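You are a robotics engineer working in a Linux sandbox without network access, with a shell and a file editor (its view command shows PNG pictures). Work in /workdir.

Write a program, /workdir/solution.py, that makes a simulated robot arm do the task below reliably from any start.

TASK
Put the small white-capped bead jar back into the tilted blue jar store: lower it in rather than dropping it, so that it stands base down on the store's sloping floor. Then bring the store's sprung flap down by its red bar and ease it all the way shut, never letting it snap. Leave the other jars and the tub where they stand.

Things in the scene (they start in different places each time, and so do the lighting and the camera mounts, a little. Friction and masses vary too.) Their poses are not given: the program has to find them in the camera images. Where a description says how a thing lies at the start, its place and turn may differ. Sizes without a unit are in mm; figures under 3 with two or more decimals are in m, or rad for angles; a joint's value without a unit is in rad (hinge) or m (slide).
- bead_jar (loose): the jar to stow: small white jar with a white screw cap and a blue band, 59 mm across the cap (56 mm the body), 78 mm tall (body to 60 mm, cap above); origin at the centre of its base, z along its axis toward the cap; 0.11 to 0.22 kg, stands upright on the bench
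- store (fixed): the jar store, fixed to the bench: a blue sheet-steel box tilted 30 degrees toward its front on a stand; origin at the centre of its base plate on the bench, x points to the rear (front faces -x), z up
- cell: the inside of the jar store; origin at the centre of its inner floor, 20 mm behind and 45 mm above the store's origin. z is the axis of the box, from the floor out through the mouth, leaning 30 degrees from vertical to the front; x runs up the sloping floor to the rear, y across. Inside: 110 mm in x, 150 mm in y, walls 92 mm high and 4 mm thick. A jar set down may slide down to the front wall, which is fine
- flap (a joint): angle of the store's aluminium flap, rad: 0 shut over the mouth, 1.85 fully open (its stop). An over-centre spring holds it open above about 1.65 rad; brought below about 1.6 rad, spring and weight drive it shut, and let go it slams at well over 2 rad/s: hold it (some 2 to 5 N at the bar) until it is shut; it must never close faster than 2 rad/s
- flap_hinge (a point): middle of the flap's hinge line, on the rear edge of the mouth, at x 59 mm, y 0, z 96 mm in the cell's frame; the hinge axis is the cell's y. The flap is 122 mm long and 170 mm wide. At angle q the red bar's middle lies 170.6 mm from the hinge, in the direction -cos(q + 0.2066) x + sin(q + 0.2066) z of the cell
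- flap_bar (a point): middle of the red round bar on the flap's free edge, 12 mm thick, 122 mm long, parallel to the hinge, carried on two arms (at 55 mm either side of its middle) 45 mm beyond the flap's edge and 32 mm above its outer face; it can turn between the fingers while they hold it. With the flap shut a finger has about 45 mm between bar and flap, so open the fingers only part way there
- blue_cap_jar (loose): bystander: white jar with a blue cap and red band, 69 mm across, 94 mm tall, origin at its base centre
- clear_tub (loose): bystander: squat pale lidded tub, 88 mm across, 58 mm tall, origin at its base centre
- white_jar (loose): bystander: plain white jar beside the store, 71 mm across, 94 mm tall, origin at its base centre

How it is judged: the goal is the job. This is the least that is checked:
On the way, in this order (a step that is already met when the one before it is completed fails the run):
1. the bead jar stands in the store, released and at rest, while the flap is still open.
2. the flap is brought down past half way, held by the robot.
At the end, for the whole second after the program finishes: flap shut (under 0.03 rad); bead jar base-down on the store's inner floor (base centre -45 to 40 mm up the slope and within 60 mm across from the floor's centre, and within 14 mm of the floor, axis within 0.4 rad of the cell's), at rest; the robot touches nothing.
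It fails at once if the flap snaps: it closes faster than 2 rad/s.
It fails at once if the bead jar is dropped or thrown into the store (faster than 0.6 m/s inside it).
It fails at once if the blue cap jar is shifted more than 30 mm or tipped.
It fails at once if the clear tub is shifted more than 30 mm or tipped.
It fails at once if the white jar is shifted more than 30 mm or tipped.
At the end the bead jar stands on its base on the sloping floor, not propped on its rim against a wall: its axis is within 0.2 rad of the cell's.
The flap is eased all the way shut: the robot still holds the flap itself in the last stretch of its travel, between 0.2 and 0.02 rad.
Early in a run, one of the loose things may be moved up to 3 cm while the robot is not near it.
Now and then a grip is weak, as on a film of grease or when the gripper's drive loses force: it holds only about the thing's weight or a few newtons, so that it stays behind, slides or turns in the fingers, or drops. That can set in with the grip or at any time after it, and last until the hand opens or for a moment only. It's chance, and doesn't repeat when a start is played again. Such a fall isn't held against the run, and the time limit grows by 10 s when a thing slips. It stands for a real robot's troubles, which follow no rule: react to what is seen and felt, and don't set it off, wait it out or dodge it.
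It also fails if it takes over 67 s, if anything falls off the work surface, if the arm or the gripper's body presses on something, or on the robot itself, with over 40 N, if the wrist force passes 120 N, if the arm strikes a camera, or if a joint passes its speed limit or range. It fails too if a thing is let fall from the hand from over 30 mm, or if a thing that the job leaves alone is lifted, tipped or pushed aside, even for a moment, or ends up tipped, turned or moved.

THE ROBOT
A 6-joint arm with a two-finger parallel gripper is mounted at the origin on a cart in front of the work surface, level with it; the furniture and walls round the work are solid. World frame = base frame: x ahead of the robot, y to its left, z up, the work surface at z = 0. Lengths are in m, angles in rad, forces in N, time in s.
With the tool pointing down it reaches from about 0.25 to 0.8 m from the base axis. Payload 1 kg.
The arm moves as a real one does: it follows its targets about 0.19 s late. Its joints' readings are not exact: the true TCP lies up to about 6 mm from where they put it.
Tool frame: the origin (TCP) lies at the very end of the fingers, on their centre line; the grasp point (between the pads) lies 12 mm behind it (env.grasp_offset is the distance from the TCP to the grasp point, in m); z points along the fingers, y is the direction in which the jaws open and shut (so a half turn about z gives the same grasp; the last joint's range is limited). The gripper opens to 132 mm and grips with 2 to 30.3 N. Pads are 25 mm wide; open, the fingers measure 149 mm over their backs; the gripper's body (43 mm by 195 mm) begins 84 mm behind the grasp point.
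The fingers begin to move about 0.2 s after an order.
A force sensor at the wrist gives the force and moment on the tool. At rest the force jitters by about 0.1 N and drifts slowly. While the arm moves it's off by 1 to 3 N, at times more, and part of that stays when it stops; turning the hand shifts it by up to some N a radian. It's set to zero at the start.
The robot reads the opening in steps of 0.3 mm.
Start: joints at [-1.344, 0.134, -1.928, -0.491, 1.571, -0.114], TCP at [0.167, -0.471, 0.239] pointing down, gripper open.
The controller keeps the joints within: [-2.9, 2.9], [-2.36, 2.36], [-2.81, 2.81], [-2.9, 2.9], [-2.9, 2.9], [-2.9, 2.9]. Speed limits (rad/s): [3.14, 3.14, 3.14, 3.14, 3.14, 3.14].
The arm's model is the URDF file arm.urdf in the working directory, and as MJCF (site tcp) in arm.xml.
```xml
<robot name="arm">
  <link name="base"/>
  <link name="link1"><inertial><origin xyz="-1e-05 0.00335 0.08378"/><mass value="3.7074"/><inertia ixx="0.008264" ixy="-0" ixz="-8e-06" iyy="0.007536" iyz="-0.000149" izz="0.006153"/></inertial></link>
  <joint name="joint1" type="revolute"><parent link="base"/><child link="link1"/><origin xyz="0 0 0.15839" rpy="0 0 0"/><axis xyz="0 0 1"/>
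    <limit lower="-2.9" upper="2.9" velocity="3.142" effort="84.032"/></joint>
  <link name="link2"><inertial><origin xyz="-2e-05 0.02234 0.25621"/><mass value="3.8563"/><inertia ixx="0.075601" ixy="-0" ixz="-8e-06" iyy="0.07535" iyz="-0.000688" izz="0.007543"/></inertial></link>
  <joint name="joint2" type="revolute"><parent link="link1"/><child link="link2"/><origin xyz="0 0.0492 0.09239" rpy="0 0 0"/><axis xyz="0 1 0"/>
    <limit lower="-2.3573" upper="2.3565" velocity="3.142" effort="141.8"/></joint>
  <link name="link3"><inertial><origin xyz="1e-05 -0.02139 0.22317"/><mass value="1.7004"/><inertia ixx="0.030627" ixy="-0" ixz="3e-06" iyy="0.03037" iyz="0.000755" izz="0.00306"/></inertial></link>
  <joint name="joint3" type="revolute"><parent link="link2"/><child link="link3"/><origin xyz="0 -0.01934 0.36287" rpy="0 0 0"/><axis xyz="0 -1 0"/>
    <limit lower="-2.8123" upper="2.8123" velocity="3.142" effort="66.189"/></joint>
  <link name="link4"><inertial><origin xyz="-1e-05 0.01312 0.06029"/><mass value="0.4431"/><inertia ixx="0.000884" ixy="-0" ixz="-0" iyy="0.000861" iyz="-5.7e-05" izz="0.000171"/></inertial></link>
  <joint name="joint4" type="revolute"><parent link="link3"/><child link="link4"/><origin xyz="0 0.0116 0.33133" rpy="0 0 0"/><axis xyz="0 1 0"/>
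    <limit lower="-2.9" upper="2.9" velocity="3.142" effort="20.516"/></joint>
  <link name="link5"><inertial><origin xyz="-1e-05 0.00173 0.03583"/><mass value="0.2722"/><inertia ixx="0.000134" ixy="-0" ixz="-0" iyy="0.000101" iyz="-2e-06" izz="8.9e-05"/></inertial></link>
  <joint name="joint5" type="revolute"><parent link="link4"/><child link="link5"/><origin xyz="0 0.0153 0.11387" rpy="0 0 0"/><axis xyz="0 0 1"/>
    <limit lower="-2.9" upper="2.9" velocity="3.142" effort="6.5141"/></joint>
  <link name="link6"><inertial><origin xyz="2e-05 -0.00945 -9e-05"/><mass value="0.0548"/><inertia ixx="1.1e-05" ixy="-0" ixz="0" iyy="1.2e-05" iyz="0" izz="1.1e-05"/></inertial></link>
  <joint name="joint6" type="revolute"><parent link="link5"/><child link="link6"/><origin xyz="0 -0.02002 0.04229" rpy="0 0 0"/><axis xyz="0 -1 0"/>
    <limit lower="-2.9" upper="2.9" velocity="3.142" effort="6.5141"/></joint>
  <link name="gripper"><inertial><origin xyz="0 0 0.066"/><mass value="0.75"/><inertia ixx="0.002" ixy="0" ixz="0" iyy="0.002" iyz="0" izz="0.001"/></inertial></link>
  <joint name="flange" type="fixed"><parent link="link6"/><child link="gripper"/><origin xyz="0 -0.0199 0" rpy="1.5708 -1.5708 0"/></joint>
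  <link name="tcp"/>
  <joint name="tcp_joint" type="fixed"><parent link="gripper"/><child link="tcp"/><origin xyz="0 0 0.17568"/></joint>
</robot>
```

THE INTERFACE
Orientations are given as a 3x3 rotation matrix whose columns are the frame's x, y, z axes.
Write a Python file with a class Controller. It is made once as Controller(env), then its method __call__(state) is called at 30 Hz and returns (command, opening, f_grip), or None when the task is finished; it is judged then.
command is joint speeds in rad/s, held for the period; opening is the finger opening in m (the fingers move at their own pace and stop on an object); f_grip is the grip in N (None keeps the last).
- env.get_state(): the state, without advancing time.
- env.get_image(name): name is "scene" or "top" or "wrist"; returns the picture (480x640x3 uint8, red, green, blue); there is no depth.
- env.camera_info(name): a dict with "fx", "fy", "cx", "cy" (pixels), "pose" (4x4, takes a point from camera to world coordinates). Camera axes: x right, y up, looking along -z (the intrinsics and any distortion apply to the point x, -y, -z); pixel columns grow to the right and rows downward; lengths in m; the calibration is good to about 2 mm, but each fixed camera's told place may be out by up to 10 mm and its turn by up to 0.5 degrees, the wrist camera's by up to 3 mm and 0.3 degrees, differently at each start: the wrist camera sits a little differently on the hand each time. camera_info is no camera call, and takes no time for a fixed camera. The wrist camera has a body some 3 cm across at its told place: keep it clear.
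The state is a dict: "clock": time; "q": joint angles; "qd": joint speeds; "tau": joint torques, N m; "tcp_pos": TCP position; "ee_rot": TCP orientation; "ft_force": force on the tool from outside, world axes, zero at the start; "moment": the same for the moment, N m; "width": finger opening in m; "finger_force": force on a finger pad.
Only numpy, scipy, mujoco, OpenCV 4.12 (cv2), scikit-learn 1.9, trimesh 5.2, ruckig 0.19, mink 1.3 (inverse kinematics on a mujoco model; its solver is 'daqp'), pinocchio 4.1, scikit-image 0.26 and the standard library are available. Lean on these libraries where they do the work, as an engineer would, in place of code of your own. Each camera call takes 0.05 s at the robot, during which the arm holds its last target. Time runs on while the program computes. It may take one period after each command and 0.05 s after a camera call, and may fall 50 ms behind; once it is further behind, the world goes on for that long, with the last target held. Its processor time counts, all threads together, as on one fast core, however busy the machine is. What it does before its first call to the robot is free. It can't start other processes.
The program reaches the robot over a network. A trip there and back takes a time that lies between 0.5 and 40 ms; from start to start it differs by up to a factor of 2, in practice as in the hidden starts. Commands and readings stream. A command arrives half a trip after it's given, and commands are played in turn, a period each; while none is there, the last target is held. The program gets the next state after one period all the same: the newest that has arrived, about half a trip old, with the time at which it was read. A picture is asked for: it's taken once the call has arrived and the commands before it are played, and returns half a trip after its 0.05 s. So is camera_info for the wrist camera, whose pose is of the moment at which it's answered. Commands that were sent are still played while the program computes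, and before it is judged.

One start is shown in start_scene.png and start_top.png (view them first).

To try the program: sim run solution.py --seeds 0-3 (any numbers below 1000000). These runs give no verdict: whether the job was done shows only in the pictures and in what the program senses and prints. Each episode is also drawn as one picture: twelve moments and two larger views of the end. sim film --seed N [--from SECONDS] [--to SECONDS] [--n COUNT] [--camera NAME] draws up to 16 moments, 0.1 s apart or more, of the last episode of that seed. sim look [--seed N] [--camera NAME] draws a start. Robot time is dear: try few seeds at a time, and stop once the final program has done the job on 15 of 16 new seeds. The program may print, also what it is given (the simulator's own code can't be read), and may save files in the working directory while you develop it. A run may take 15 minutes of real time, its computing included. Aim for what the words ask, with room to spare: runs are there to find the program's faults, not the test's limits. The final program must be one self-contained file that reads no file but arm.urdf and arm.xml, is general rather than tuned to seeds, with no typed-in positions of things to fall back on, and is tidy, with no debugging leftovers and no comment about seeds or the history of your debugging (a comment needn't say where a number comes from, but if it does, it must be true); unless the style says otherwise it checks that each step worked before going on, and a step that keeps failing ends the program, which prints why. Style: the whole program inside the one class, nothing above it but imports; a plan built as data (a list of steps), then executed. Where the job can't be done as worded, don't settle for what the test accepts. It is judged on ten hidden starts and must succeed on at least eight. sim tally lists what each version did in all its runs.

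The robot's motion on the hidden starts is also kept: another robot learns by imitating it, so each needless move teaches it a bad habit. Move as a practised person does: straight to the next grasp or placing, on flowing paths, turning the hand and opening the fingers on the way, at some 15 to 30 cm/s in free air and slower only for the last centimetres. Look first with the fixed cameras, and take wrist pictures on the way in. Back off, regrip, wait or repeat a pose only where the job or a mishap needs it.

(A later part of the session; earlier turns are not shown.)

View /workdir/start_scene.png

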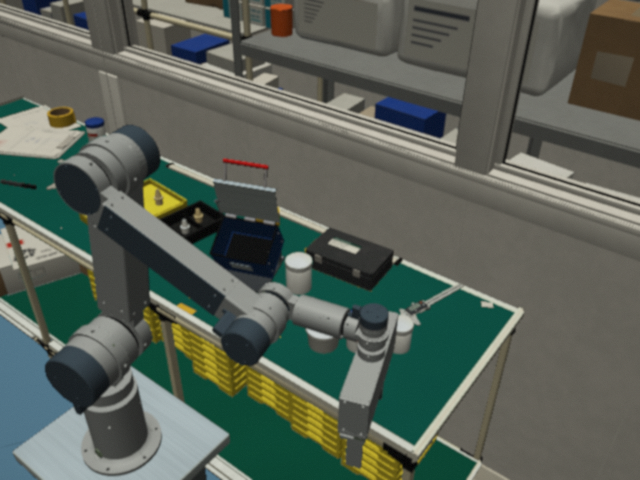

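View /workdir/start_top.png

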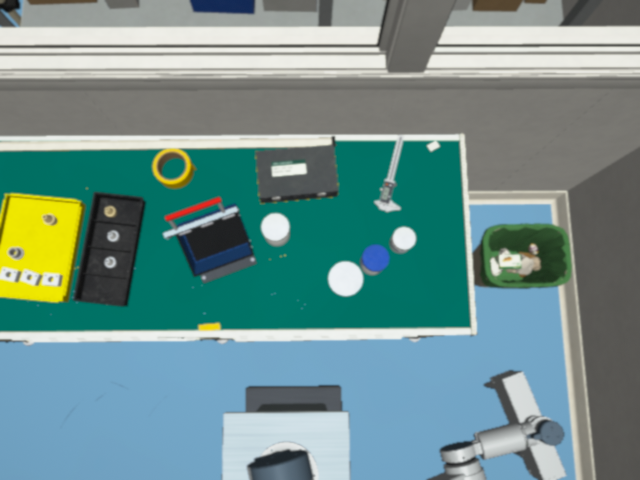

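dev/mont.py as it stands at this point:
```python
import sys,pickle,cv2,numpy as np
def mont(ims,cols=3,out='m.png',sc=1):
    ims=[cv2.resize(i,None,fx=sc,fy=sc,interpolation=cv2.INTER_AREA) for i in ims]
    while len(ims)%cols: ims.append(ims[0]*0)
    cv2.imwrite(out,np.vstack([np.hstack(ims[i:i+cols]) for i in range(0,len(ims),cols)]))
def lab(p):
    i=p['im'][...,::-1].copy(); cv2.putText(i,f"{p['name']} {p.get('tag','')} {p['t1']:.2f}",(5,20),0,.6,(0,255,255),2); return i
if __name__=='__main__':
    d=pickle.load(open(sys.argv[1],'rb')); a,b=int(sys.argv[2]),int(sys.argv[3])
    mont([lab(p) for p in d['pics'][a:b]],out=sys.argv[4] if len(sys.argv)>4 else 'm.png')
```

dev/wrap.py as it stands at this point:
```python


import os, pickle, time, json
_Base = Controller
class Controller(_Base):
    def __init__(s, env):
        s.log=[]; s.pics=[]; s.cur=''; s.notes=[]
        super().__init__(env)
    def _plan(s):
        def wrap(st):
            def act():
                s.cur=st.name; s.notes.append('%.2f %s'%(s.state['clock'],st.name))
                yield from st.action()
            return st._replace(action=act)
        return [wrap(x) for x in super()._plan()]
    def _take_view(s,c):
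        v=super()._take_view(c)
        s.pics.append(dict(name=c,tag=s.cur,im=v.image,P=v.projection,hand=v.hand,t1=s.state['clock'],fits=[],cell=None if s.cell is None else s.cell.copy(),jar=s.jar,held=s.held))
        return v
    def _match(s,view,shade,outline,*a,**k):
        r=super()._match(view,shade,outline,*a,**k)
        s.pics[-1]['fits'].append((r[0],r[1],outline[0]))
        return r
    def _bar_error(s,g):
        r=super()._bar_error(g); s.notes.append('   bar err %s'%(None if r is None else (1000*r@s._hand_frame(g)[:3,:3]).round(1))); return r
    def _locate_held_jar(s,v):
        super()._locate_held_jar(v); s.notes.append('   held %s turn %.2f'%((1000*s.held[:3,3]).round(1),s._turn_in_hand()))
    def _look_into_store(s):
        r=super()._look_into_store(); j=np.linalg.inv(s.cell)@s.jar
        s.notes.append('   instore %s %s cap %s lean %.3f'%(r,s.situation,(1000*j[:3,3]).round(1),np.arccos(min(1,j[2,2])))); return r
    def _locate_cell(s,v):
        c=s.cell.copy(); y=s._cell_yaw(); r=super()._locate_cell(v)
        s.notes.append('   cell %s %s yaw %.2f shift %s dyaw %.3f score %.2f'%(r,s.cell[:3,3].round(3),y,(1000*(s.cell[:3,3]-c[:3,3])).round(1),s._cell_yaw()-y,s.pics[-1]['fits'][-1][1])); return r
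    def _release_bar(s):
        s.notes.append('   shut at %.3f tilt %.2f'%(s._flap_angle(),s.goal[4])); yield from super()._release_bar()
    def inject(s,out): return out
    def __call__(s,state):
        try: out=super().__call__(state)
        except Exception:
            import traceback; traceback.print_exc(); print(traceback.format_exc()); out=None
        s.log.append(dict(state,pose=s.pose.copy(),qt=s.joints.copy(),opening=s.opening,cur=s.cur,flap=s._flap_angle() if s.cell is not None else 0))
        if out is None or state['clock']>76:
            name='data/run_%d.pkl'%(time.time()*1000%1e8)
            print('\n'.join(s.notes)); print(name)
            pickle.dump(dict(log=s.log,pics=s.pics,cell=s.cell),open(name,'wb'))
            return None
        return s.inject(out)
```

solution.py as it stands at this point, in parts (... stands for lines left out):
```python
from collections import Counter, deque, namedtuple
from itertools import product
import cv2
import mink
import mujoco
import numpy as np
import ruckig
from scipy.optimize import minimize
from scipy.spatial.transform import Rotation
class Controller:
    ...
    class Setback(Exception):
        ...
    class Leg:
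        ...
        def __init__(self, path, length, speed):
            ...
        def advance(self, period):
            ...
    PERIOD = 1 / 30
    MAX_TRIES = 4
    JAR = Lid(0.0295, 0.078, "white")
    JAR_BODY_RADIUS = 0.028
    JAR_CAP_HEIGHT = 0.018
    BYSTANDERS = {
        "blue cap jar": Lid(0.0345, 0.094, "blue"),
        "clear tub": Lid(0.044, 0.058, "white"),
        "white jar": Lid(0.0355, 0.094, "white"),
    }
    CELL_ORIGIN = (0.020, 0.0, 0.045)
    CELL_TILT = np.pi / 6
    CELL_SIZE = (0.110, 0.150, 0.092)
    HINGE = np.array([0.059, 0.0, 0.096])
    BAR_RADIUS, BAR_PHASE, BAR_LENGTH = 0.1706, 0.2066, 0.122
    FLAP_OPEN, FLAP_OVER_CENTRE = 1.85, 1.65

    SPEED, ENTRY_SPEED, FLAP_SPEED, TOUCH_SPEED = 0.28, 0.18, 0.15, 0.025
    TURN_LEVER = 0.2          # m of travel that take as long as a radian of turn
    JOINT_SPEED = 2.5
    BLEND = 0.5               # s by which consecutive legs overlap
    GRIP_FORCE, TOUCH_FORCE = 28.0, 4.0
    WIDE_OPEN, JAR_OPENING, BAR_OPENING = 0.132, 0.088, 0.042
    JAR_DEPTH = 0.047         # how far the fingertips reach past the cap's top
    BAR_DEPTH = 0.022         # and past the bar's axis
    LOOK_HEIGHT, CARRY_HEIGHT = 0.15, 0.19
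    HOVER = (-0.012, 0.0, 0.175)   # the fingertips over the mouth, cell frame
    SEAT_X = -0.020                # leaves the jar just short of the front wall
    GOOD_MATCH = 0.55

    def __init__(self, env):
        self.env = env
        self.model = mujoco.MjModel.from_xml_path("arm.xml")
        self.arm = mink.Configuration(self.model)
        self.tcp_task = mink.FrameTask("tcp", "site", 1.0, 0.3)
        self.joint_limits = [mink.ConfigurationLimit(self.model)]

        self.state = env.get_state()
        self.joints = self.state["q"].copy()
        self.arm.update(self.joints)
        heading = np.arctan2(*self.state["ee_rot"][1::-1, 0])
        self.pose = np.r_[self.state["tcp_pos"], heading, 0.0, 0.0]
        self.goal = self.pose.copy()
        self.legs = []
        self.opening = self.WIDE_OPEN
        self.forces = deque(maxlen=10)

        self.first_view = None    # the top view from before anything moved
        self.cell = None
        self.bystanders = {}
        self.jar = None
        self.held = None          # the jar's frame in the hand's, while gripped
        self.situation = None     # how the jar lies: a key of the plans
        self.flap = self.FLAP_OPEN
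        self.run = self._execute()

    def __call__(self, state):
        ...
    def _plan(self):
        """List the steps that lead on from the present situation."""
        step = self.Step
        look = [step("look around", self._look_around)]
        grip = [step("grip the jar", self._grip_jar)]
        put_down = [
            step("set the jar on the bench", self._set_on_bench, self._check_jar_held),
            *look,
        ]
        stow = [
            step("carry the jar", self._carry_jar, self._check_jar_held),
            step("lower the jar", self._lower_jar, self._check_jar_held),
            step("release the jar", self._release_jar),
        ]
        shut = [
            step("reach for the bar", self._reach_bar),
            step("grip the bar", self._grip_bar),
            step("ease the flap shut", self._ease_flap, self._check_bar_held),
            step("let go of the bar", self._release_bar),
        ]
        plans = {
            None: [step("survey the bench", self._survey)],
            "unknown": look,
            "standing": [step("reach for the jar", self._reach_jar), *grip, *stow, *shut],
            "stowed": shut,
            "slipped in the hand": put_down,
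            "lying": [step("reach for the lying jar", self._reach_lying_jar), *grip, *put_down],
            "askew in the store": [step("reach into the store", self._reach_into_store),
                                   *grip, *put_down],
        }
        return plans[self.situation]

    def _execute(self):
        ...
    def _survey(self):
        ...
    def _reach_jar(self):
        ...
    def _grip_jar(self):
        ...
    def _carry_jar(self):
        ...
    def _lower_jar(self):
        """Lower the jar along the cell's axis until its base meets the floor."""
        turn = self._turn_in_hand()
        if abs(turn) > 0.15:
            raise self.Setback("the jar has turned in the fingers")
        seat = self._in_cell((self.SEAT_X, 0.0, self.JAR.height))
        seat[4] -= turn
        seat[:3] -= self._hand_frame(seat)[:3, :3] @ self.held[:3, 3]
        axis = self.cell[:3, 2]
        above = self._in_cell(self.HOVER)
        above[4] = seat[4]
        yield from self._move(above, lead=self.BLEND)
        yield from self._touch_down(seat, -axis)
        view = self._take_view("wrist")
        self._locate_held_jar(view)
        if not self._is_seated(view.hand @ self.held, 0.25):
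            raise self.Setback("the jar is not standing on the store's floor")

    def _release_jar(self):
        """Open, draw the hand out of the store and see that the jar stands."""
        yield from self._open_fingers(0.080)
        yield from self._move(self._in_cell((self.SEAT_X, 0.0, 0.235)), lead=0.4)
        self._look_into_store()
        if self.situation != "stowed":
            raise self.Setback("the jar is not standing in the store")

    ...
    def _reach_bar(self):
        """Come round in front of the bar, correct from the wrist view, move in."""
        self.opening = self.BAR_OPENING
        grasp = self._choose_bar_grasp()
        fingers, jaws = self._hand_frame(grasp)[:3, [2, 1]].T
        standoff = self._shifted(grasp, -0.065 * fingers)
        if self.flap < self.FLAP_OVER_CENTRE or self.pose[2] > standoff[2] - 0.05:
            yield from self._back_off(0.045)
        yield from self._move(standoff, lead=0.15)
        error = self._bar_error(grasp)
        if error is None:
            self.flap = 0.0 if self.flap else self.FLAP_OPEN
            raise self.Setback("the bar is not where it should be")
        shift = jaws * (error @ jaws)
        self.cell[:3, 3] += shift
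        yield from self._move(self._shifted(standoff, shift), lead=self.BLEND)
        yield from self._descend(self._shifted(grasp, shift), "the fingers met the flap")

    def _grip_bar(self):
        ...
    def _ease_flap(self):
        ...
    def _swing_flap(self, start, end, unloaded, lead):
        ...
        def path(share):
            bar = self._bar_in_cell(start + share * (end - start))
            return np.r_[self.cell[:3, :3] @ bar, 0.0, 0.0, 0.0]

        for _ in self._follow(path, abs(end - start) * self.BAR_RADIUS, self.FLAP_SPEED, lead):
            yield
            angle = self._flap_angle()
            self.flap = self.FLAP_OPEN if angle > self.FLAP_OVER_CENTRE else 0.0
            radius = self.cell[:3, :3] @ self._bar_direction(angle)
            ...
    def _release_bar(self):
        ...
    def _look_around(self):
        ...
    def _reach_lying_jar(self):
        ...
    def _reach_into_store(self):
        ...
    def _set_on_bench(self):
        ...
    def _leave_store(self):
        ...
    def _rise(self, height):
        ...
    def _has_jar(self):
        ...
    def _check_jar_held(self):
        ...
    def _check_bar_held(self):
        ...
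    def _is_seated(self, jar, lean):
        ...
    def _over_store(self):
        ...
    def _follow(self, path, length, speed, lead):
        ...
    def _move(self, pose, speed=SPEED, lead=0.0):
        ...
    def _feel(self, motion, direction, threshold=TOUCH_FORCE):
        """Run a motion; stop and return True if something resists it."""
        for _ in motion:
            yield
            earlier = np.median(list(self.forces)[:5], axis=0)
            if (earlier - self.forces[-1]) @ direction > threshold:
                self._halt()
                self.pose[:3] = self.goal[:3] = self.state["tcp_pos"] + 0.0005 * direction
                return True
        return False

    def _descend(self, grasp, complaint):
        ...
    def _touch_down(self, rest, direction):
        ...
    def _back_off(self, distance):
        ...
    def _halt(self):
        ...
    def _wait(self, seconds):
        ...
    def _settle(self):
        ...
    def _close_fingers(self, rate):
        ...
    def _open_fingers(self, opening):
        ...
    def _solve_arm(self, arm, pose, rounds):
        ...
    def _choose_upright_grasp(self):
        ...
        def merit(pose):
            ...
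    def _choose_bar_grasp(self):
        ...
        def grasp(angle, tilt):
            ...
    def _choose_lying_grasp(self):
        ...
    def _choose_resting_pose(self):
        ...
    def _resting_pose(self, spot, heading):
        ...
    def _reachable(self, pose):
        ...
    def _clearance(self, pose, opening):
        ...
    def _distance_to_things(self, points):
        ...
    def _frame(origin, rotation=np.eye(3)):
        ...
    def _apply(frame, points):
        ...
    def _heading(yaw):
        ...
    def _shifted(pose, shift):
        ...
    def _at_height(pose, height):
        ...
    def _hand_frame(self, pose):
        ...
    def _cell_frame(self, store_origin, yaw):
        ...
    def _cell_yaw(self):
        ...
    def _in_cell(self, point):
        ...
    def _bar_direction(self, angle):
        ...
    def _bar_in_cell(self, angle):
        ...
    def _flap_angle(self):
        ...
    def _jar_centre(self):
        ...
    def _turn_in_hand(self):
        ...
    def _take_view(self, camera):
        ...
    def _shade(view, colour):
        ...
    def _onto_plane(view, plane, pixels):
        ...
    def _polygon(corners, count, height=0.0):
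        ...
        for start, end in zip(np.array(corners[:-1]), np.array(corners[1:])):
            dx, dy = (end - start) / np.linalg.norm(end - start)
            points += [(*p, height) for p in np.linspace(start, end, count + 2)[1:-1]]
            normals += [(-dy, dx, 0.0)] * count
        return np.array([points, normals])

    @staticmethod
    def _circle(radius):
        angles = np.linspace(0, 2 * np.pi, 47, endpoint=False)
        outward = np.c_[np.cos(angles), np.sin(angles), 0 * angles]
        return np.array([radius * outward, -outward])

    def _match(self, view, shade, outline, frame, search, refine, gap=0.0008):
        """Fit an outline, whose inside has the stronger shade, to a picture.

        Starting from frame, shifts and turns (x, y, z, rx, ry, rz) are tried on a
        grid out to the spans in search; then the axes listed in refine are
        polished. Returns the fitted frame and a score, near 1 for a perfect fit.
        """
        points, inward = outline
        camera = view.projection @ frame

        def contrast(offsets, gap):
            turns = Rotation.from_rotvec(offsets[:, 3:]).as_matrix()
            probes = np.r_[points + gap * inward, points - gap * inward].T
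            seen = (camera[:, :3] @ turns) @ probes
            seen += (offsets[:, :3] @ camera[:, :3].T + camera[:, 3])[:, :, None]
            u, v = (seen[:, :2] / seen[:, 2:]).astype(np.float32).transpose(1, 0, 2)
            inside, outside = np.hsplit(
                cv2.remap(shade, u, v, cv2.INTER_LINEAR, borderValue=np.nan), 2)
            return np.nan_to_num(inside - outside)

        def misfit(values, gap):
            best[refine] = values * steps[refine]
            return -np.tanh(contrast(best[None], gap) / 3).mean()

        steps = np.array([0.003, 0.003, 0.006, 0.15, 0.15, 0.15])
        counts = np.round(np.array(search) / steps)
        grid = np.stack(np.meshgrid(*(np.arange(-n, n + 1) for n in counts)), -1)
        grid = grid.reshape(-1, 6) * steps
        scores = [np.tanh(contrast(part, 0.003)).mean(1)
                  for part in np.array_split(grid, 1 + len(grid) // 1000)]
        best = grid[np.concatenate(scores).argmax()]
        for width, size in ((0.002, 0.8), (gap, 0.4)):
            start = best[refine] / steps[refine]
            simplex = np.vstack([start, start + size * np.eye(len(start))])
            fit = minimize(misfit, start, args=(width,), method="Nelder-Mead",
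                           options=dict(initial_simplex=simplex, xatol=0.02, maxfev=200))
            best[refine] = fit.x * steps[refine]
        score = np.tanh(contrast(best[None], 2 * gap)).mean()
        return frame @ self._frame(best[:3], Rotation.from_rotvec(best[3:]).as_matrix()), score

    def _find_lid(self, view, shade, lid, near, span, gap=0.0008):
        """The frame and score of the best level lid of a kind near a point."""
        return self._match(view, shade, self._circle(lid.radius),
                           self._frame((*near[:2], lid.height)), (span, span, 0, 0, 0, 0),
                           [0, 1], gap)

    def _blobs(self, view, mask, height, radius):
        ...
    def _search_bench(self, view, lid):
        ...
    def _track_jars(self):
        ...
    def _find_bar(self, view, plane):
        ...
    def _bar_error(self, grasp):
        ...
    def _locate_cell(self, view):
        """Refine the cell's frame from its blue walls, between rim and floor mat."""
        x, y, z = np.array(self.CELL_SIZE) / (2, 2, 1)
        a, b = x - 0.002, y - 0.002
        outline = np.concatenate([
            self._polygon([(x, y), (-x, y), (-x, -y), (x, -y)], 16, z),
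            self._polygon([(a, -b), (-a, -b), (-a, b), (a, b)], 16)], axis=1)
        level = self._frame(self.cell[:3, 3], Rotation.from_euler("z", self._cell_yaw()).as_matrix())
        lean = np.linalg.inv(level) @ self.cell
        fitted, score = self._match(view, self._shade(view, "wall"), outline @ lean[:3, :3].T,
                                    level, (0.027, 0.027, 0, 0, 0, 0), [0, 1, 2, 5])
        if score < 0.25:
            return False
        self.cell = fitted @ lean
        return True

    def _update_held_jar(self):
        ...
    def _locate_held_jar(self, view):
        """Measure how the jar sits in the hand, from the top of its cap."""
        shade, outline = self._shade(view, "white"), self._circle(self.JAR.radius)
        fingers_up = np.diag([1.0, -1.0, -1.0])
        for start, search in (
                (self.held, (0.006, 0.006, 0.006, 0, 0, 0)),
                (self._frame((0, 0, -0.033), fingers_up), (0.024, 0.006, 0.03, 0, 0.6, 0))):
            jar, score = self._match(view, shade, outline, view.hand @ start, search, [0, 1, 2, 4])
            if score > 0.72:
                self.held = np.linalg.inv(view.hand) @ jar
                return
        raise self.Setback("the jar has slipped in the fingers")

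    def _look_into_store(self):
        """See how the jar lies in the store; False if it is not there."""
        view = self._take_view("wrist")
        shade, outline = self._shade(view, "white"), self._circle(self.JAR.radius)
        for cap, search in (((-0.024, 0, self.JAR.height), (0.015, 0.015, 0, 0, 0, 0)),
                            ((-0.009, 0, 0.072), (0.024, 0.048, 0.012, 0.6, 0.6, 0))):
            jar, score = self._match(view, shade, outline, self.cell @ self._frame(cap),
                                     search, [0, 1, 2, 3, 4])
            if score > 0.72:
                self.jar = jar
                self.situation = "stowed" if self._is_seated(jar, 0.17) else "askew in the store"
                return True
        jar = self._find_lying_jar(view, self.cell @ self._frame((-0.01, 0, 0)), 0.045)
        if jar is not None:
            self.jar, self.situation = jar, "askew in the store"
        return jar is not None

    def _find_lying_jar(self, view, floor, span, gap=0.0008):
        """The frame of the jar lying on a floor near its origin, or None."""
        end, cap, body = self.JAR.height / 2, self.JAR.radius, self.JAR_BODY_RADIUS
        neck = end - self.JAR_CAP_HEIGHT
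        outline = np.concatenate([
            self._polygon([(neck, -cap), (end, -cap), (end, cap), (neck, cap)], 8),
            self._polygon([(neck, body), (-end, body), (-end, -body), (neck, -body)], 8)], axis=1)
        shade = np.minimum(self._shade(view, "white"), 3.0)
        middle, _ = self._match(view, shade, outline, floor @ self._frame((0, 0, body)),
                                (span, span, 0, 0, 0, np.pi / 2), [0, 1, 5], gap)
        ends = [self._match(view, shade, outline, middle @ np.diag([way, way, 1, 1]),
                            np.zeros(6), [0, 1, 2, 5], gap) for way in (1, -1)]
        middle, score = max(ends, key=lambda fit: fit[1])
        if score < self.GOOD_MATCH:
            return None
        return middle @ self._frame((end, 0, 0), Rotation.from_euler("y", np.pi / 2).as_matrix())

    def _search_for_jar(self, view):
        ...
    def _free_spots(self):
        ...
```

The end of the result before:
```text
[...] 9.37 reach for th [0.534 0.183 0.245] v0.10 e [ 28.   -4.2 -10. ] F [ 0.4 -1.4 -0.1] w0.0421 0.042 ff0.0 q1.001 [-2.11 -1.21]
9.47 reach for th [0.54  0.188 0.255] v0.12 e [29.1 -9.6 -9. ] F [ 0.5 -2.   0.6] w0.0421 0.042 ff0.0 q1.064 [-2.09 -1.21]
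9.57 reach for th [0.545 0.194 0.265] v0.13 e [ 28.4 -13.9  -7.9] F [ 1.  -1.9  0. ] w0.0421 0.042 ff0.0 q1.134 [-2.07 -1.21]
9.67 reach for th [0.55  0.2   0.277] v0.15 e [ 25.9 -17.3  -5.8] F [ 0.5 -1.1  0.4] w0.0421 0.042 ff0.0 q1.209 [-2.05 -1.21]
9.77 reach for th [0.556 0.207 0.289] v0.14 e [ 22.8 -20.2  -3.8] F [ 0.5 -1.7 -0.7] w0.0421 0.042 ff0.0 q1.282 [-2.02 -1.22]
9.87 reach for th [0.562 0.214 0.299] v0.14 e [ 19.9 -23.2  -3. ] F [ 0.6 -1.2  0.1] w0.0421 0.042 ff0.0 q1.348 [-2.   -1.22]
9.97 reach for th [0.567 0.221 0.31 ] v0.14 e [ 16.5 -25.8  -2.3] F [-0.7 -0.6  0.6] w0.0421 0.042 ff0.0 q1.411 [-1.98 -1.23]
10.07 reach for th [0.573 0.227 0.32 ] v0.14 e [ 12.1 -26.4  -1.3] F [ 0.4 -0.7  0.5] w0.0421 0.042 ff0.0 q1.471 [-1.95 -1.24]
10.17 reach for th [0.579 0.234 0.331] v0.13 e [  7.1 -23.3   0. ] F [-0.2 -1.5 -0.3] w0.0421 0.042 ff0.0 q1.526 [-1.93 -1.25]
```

```bash
cd /workdir; python - <<'E'
s=open('solution.py').read()
def rep(a,b,n=1):
    global s
    assert s.count(a)>=1,a
    s=s.replace(a,b)
rep('''    def _circle(radius):
        angles = np.linspace(0, 2 * np.pi, 47, endpoint=False)
        outward = np.c_[np.cos(angles), np.sin(angles), 0 * angles]
        return np.array([radius * outward, -outward])

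    def _match(self, view, shade, outline, frame, search, refine, gap=0.0008):''','''    def _circle(radius, height=0.0):
        """Points round a circle, and the normals toward its centre."""
        angles = np.linspace(0, 2 * np.pi, 47, endpoint=False)
        outward = np.c_[np.cos(angles), np.sin(angles), 0 * angles]
        return np.array([radius * outward + (0, 0, height), -outward])

    def _match(self, view, shade, outline, frame, search, refine, gap=0.0008, turn_step=0.15):''')
rep("steps = np.array([0.003, 0.003, 0.006, 0.15, 0.15, 0.15])","steps = np.array([0.003, 0.003, 0.006, turn_step, turn_step, turn_step])")
rep('''        polished. Returns the fitted frame and a score, near 1 for a perfect fit.''','''        polished. Returns the fitted frame and a score for each point of the
        outline, near 1 where it lies on a clear edge.''')
rep('''        score = np.tanh(contrast(best[None], 2 * gap)).mean()
        return frame @ self._frame(best[:3], Rotation.from_rotvec(best[3:]).as_matrix()), score
''','''        fitted = frame @ self._frame(best[:3], Rotation.from_rotvec(best[3:]).as_matrix())
        return fitted, np.tanh(contrast(best[None], 2 * gap))[0]
''')
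rep("return -np.tanh(contrast(best[None], gap) / 3).mean()","return -np.tanh(contrast(best[None], gap) / 2).mean()")
rep('''        return self._match(view, shade, self._circle(lid.radius),
                           self._frame((*near[:2], lid.height)), (span, span, 0, 0, 0, 0),
                           [0, 1], gap)
''','''        frame, scores = self._match(view, shade, self._circle(lid.radius),
                                    self._frame((*near[:2], lid.height)),
                                    (span, span, 0, 0, 0, 0), [0, 1], gap)
        return frame, scores.mean()

    def _find_jar(self, view, near, search, axes):
        """The frame of the bead jar with its cap toward the wrist camera, or None.

        The cap's top gives the place; the rim of the base, far from it, the lean.
        """
        shade, cap = self._shade(view, "white"), self._circle(self.JAR.radius)
        rough, _ = self._match(view, shade, cap, near, search, [0, 1, 2])
        base = self._circle(self.JAR_BODY_RADIUS, -self.JAR.height)
        search = [0.003, 0, 0, *(0.66 * (axis in axes) for axis in (3, 4)), 0]
        jar, scores = self._match(view, shade, np.concatenate([cap, base], axis=1),
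                                  self._frame(rough[:3, 3], near[:3, :3]), search, axes,
                                  turn_step=0.06)
        return jar if np.split(scores, 2)[0].mean() > 0.72 else None
''')
rep('''        fitted, score = self._match(view, self._shade(view, "wall"), outline @ lean[:3, :3].T,
                                    level, (0.027, 0.027, 0, 0, 0, 0), [0, 1, 2, 5])
        if score < 0.25:''','''        fitted, scores = self._match(view, self._shade(view, "wall"), outline @ lean[:3, :3].T,
                                     level, (0.027, 0.027, 0, 0, 0, 0), [0, 1, 2, 5])
        if scores.mean() < 0.35:''')
rep('''        shade, outline = self._shade(view, "white"), self._circle(self.JAR.radius)
        fingers_up = np.diag([1.0, -1.0, -1.0])
        for start, search in (
                (self.held, (0.006, 0.006, 0.006, 0, 0, 0)),
                (self._frame((0, 0, -0.033), fingers_up), (0.024, 0.006, 0.03, 0, 0.6, 0))):
            jar, score = self._match(view, shade, outline, view.hand @ start, search, [0, 1, 2, 4])
            if score > 0.72:
                self.held = np.linalg.inv(view.hand) @ jar
                return
''','''        for depth, search in ((self.JAR_DEPTH, (0.009, 0.003, 0.012, 0, 0, 0)),
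                              (0.033, (0.024, 0.003, 0.03, 0, 0.6, 0))):
            near = view.hand @ self._frame((0, 0, -depth), np.diag([1, -1, -1]))
            jar = self._find_jar(view, near, search, [0, 1, 2, 4])
            if jar is not None:
                self.held = np.linalg.inv(view.hand) @ jar
                return
''')
rep('''        shade, outline = self._shade(view, "white"), self._circle(self.JAR.radius)
        for cap, search''','''        for cap, search''')
rep('''            jar, score = self._match(view, shade, outline, self.cell @ self._frame(cap),
                                     search, [0, 1, 2, 3, 4])
            if score > 0.72:
''','''            jar = self._find_jar(view, self.cell @ self._frame(cap), search, [0, 1, 2, 3, 4])
            if jar is not None:
''')
rep('''        middle, score = max(ends, key=lambda fit: fit[1])
        if score < self.GOOD_MATCH:''','''        middle, scores = max(ends, key=lambda fit: fit[1].mean())
        if scores.mean() < self.GOOD_MATCH:''')
rep('''            raise self.Setback("the jar is not standing on the store's floor")
''','''            raise self.Setback("the jar is not standing on the store's floor")
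        # The jaws centre the jar, so any offset seen is the camera's own.
        self.camera_offset = np.clip(self.held[1, 3], -0.004, 0.004)
''')
rep('''        self.flap = self.FLAP_OPEN
        self.run''','''        self.flap = self.FLAP_OPEN
        self.camera_offset = 0.0  # the wrist camera's error along the jaws' travel
        self.run''')
rep("shift = jaws * (error @ jaws)","shift = jaws * (error @ jaws - self.camera_offset)")
rep('self.state["tcp_pos"] + 0.0005 * direction','self.state["tcp_pos"] - 0.001 * direction')
rep("JAR_DEPTH = 0.047","JAR_DEPTH = 0.050")
rep("0.15, 0.025","0.15, 0.022")
rep("(self.SEAT_X, 0.0, 0.235)), lead=0.4)","(self.SEAT_X, 0.0, 0.225)), lead=0.5)")
open('solution.py','w').write(s)
E
sed -i 's/append((r\[0\],r\[1\],/append((r[0],r[1].mean(),/' dev/wrap.py
cat > dev/re.py <<'E'
E
rm dev/re.py
cat > dev/redo.py <<'E'
import sys,pickle,time,numpy as np
sys.path.insert(0,'/workdir');sys.path.insert(0,'dev')
from solution import Controller
np.set_printoptions(precision=3,suppress=True,linewidth=200)
class Env:
    def __init__(s,state): s.state=state
    def get_state(s): return s.state
class C(Controller):
    def _take_view(s,n): return s.v
def load(f):
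    d=pickle.load(open(f,'rb'));c=C(Env(d['log'][0]));return d,c
def setpic(c,p):
    c.v=c.View(p['im'],p['P'],p['hand']);c.cell=p['cell'];c.jar=p['jar'];c.held=p['held']
if __name__=='__main__':
  for f in sys.argv[1:]:
    d,c=load(f);print(f)
    for i,p in enumerate(d['pics']):
        setpic(c,p);t=time.process_time()
        if p['name']!='wrist':continue
        if p['held'] is not None:
            r=c._update_held_jar();print(i,p['tag'],r,c.held[:3,3]*1000,'%.3f'%c._turn_in_hand(),'%.0fms'%(1e3*(time.process_time()-t)))
        elif p['tag'] in('release the jar','look around','reach for the bar'):
            r=c._look_into_store();j=np.linalg.inv(c.cell)@c.jar;print(i,p['tag'],r,c.situation,j[:3,3]*1000,j[:3,2],'%.0fms'%(1e3*(time.process_time()-t)))
E
OMP_NUM_THREADS=1 python dev/redo.py data/run_*.pkl
```

```text
data/run_14786906.pkl
2 carry the jar True [ -2.546  -3.128 -39.066] -0.018 24ms
3 lower the jar True [ -2.316  -3.208 -39.225] -0.037 17ms
4 release the jar True stowed [-25.656  -2.07   76.777] [ 0.021 -0.003  1.   ] 33ms
5 reach for the bar True stowed [-21.255  -3.505  79.573] [ 0.019 -0.01   1.   ] 30ms
data/run_14807772.pkl
2 carry the jar True [ -2.836   0.088 -36.512] -0.081 25ms
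3 lower the jar True [ -2.948   0.083 -36.629] -0.069 20ms
4 release the jar True stowed [-26.74   -1.156  77.932] [ 0.006 -0.002  1.   ] 35ms
5 look around True stowed [-26.53   -1.204  78.189] [ 0.007 -0.004  1.   ] 32ms
6 set the jar on the bench True [  4.829   0.133 -40.512] -0.014 19ms
7 set the jar on the bench True [  4.899   0.133 -40.579] -0.015 22ms
8 look around False stowed [-145.975  -84.7    127.924] [0.5   0.    0.866] 355ms
10 carry the jar True [ -2.586   0.193 -39.842] -0.038 21ms
11 lower the jar True [ -2.729   0.002 -39.554] -0.044 46ms
12 release the jar True stowed [-26.595  -1.169  78.074] [ 0.008 -0.004  1.   ] 29ms
13 look around True stowed [-26.374  -1.056  78.372] [ 0.01  -0.004  1.   ] 31ms
14 set the jar on the bench True [  5.001   0.087 -41.101] -0.013 21ms
15 set the jar on the bench True [  4.238   0.804 -41.463] -0.015 20ms
16 look around False stowed [-144.848  -85.159  127.441] [0.5   0.    0.866] 340ms
```

```bash
cd /workdir; cat > dev/ov2.py <<'E'
import sys,cv2,numpy as np
sys.path.insert(0,'dev')
from redo import *
from mont import mont
out=[]
for f,i in[('data/run_14807772.pkl',3),('data/run_14807772.pkl',11),('data/run_14786906.pkl',3)]:
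    d,c=load(f);p=d['pics'][i];setpic(c,p);c._update_held_jar();j=p['hand']@c.held
    im=cv2.resize(p['im'][210:470,170:430,::-1],None,fx=2.5,fy=2.5)
    pts=np.r_[c._circle(.0295)[0],c._circle(.028,-.078)[0]];w=c._apply(j,pts)@p['P'][:,:3].T+p['P'][:,3]
    for u in (w[:,:2]/w[:,2:]-(170,210)+.5)*2.5: cv2.circle(im,(int(u[0]),int(u[1])),2,(0,0,255),-1)
    out.append(im)
mont(out)
E
python dev/ov2.py
```

View /workdir/m.png

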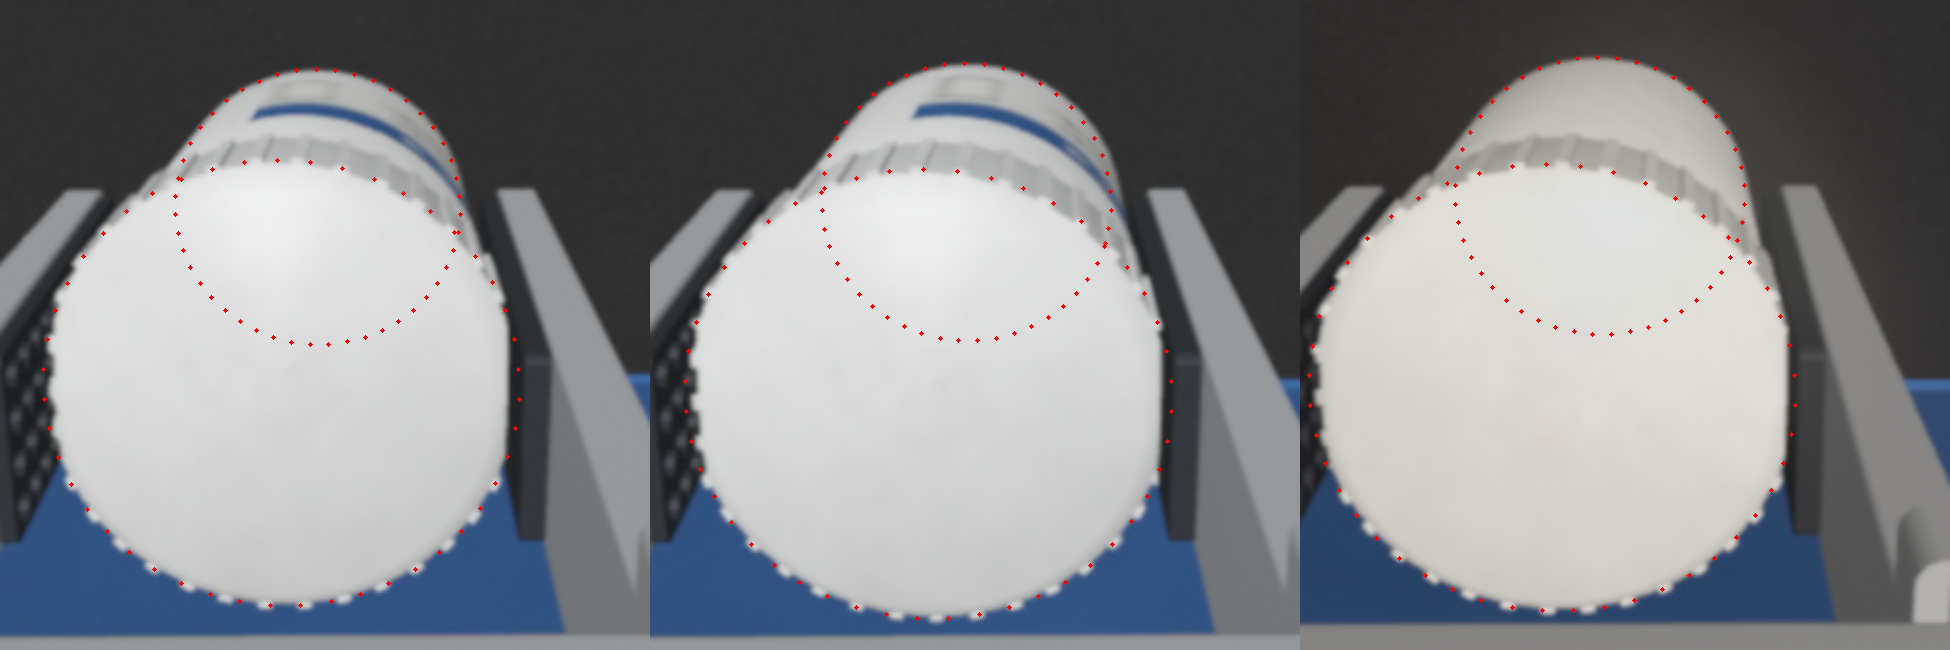

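```bash
cd /workdir; sed -i 's/if abs(turn) > 0.15:/if not -0.24 < turn < 0.15:/; s/GRIP_FORCE, TOUCH_FORCE = 28.0/GRIP_FORCE, TOUCH_FORCE = 30.0/' solution.py; cat solution.py dev/wrap.py > dev/t.py; sim run dev/t.py --seeds 2-5
```

```text
seed 2: ran (18.02 s)
  peaks (forces smoothed over 0.04 s; joint_speed as a share of its limit): {'wrist_N': 33.52, 'joint_speed': 0.44}
  printed:
    'release the jar' failed: the jar is not standing in the store.
    The jar stands in the store and the flap is shut.
    0.00 survey the bench
    0.00 reach for the jar
    2.77 grip the jar
    3.20 carry the jar
       cell True [0.622 0.236 0.044] yaw 0.35 shift [-1.3  2.2 -1.3] dyaw 0.007 score 0.56
       held [ -2.5  -2.7 -40.5] turn -0.01
    5.60 lower the jar
       held [ -3.8  -1.1 -41.2] turn -0.02
    7.36 release the jar
       instore True askew in the store cap [-38.3  -2.4  81.4] lean 0.024
    8.46 look around
       instore True stowed cap [-38.4  -2.7  79.5] lean 0.020
    9.19 reach for the bar
       bar err [-1.6 -9.2 -0. ]
    11.50 grip the bar
    12.10 ease the flap shut
    15.40 let go of the bar
       shut at 0.005 tilt 0.70
       bar err [-2.  -0.6 -0. ]
    data/run_14974275.pkl
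seed 3: ran (17.17 s)
  peaks (forces smoothed over 0.04 s; joint_speed as a share of its limit): {'wrist_N': 25.26, 'joint_speed': 0.48}
  printed:
    The jar stands in the store and the flap is shut.
    0.00 survey the bench
    0.00 reach for the jar
    2.91 grip the jar
    3.34 carry the jar
       cell True [0.584 0.174 0.041] yaw 0.65 shift [-2.6 10.8 -4. ] dyaw 0.002 score 0.79
       held [  1.2  -1.3 -42.3] turn -0.01
    5.67 lower the jar
       held [  1.2  -1.2 -42.3] turn -0.01
    7.42 release the jar
       instore True stowed cap [-27.   -1.3  77.9] lean 0.012
    8.45 reach for the bar
       bar err [ 3.9 -2.1 -0. ]
    10.75 grip the bar
    11.35 ease the flap shut
    14.55 let go of the bar
       shut at -0.007 tilt 0.80
       bar err [ 3.7 -0.9  0. ]
    data/run_14970747.pkl
seed 4: ran (40.73 s)
  peaks (forces smoothed over 0.04 s; joint_speed as a share of its limit): {'wrist_N': 17.24, 'joint_speed': 0.61}
  printed:
    'lower the jar' failed: the jar has slipped in the fingers.
    'carry the jar' failed: the jar has slipped in the fingers.
    'carry the jar' failed: the jar has slipped in the fingers.
    'carry the jar' failed: the jar has slipped in the fingers.
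    Giving up at 'reach for the jar': the jar has slipped in the fingers.
    0.00 survey the bench
    0.00 reach for the jar
    2.84 grip the jar
    3.27 carry the jar
       cell True [0.658 0.263 0.045] yaw 0.34 shift [18.9  6.3 -0.4] dyaw 0.013 score 0.55
       held [ -4.3  -1.4 -37.6] turn -0.08
    6.14 lower the jar
    8.02 set the jar on the bench
       held [ -4.   -1.5 -38. ] turn -0.10
       held [ -5.3  -1.  -37.4] turn -0.10
    11.86 look around
    13.59 reach for the jar
    15.00 grip the jar
    15.43 carry the jar
       cell True [0.646 0.259 0.038] yaw 0.35 shift [-11.9  -4.8  -7.1] dyaw -0.001 score 0.86
    17.29 set the jar on the bench
       held [ -4.3  -1.3 -38.8] turn -0.01
    20.53 look around
    22.03 reach for the jar
    23.64 grip the jar
    24.07 carry the jar
       cell True [0.646 0.259 0.038] yaw 0.35 shift [ 0.1 -0.   0.2] dyaw -0.001 score 0.88
    25.89 set the jar on the bench
       held [ -4.   -1.2 -39. ] turn -0.01
    29.20 look around
    30.70 reach for the jar
    32.31 grip the jar
    32.74 carry the jar
       cell True [0.646 0.259 0.038] yaw 0.35 shift [-0.1  0.  -0.2] dyaw 0.001 score 0.87
    34.57 set the jar on the bench
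       held [ -4.4  -1.3 -38. ] turn -0.01
    37.88 look around
    data/run_14996597.pkl
seed 5: ran (37.38 s, 0.05 s of it while the program computed)
  peaks (forces smoothed over 0.04 s; joint_speed as a share of its limit): {'wrist_N': 18.28, 'joint_speed': 0.54}
  printed:
    'carry the jar' failed: the jar has slipped in the fingers.
    'carry the jar' failed: the jar has slipped in the fingers.
    'carry the jar' failed: the jar has slipped in the fingers.
    'carry the jar' failed: the jar has slipped in the fingers.
    Giving up at 'reach for the jar': the jar has slipped in the fingers.
    0.00 survey the bench
    0.00 reach for the jar
    2.79 grip the jar
    3.19 carry the jar
       cell True [0.609 0.239 0.039] yaw 0.46 shift [ 1.4  6.2 -5.7] dyaw 0.009 score 0.78
    5.84 set the jar on the bench
       held [  0.    0.4 -39.8] turn -0.02
    9.25 look around
    10.75 reach for the jar
    11.96 grip the jar
    12.36 carry the jar
       cell True [0.609 0.239 0.04 ] yaw 0.47 shift [-0.  -0.3  0.3] dyaw 0.000 score 0.88
    14.24 set the jar on the bench
       held [ -3.3  -0.5 -40.5] turn -0.06
    17.58 look around
    19.22 reach for the jar
    20.46 grip the jar
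    20.86 carry the jar
       cell True [0.609 0.239 0.039] yaw 0.47 shift [ 0.2  0.1 -0.1] dyaw 0.001 score 0.87
    22.74 set the jar on the bench
       held [ -3.7  -0.4 -41. ] turn -0.01
    26.08 look around
    27.58 reach for the jar
    28.82 grip the jar
    29.26 carry the jar
       cell True [0.609 0.239 0.04 ] yaw 0.47 shift [-0.  -0.1  0.1] dyaw -0.000 score 0.87
    31.14 set the jar on the bench
       held [ -4.2  -0.4 -40.4] turn -0.01
    34.52 look around
    data/run_14995309.pkl
seed 2 drawn, picture: /workdir/pics/film_11_2.png
seed 3 drawn, picture: /workdir/pics/film_11_3.png
seed 4 drawn, picture: /workdir/pics/film_11_4.png
seed 5 drawn, picture: /workdir/pics/film_11_5.png
4 run
```

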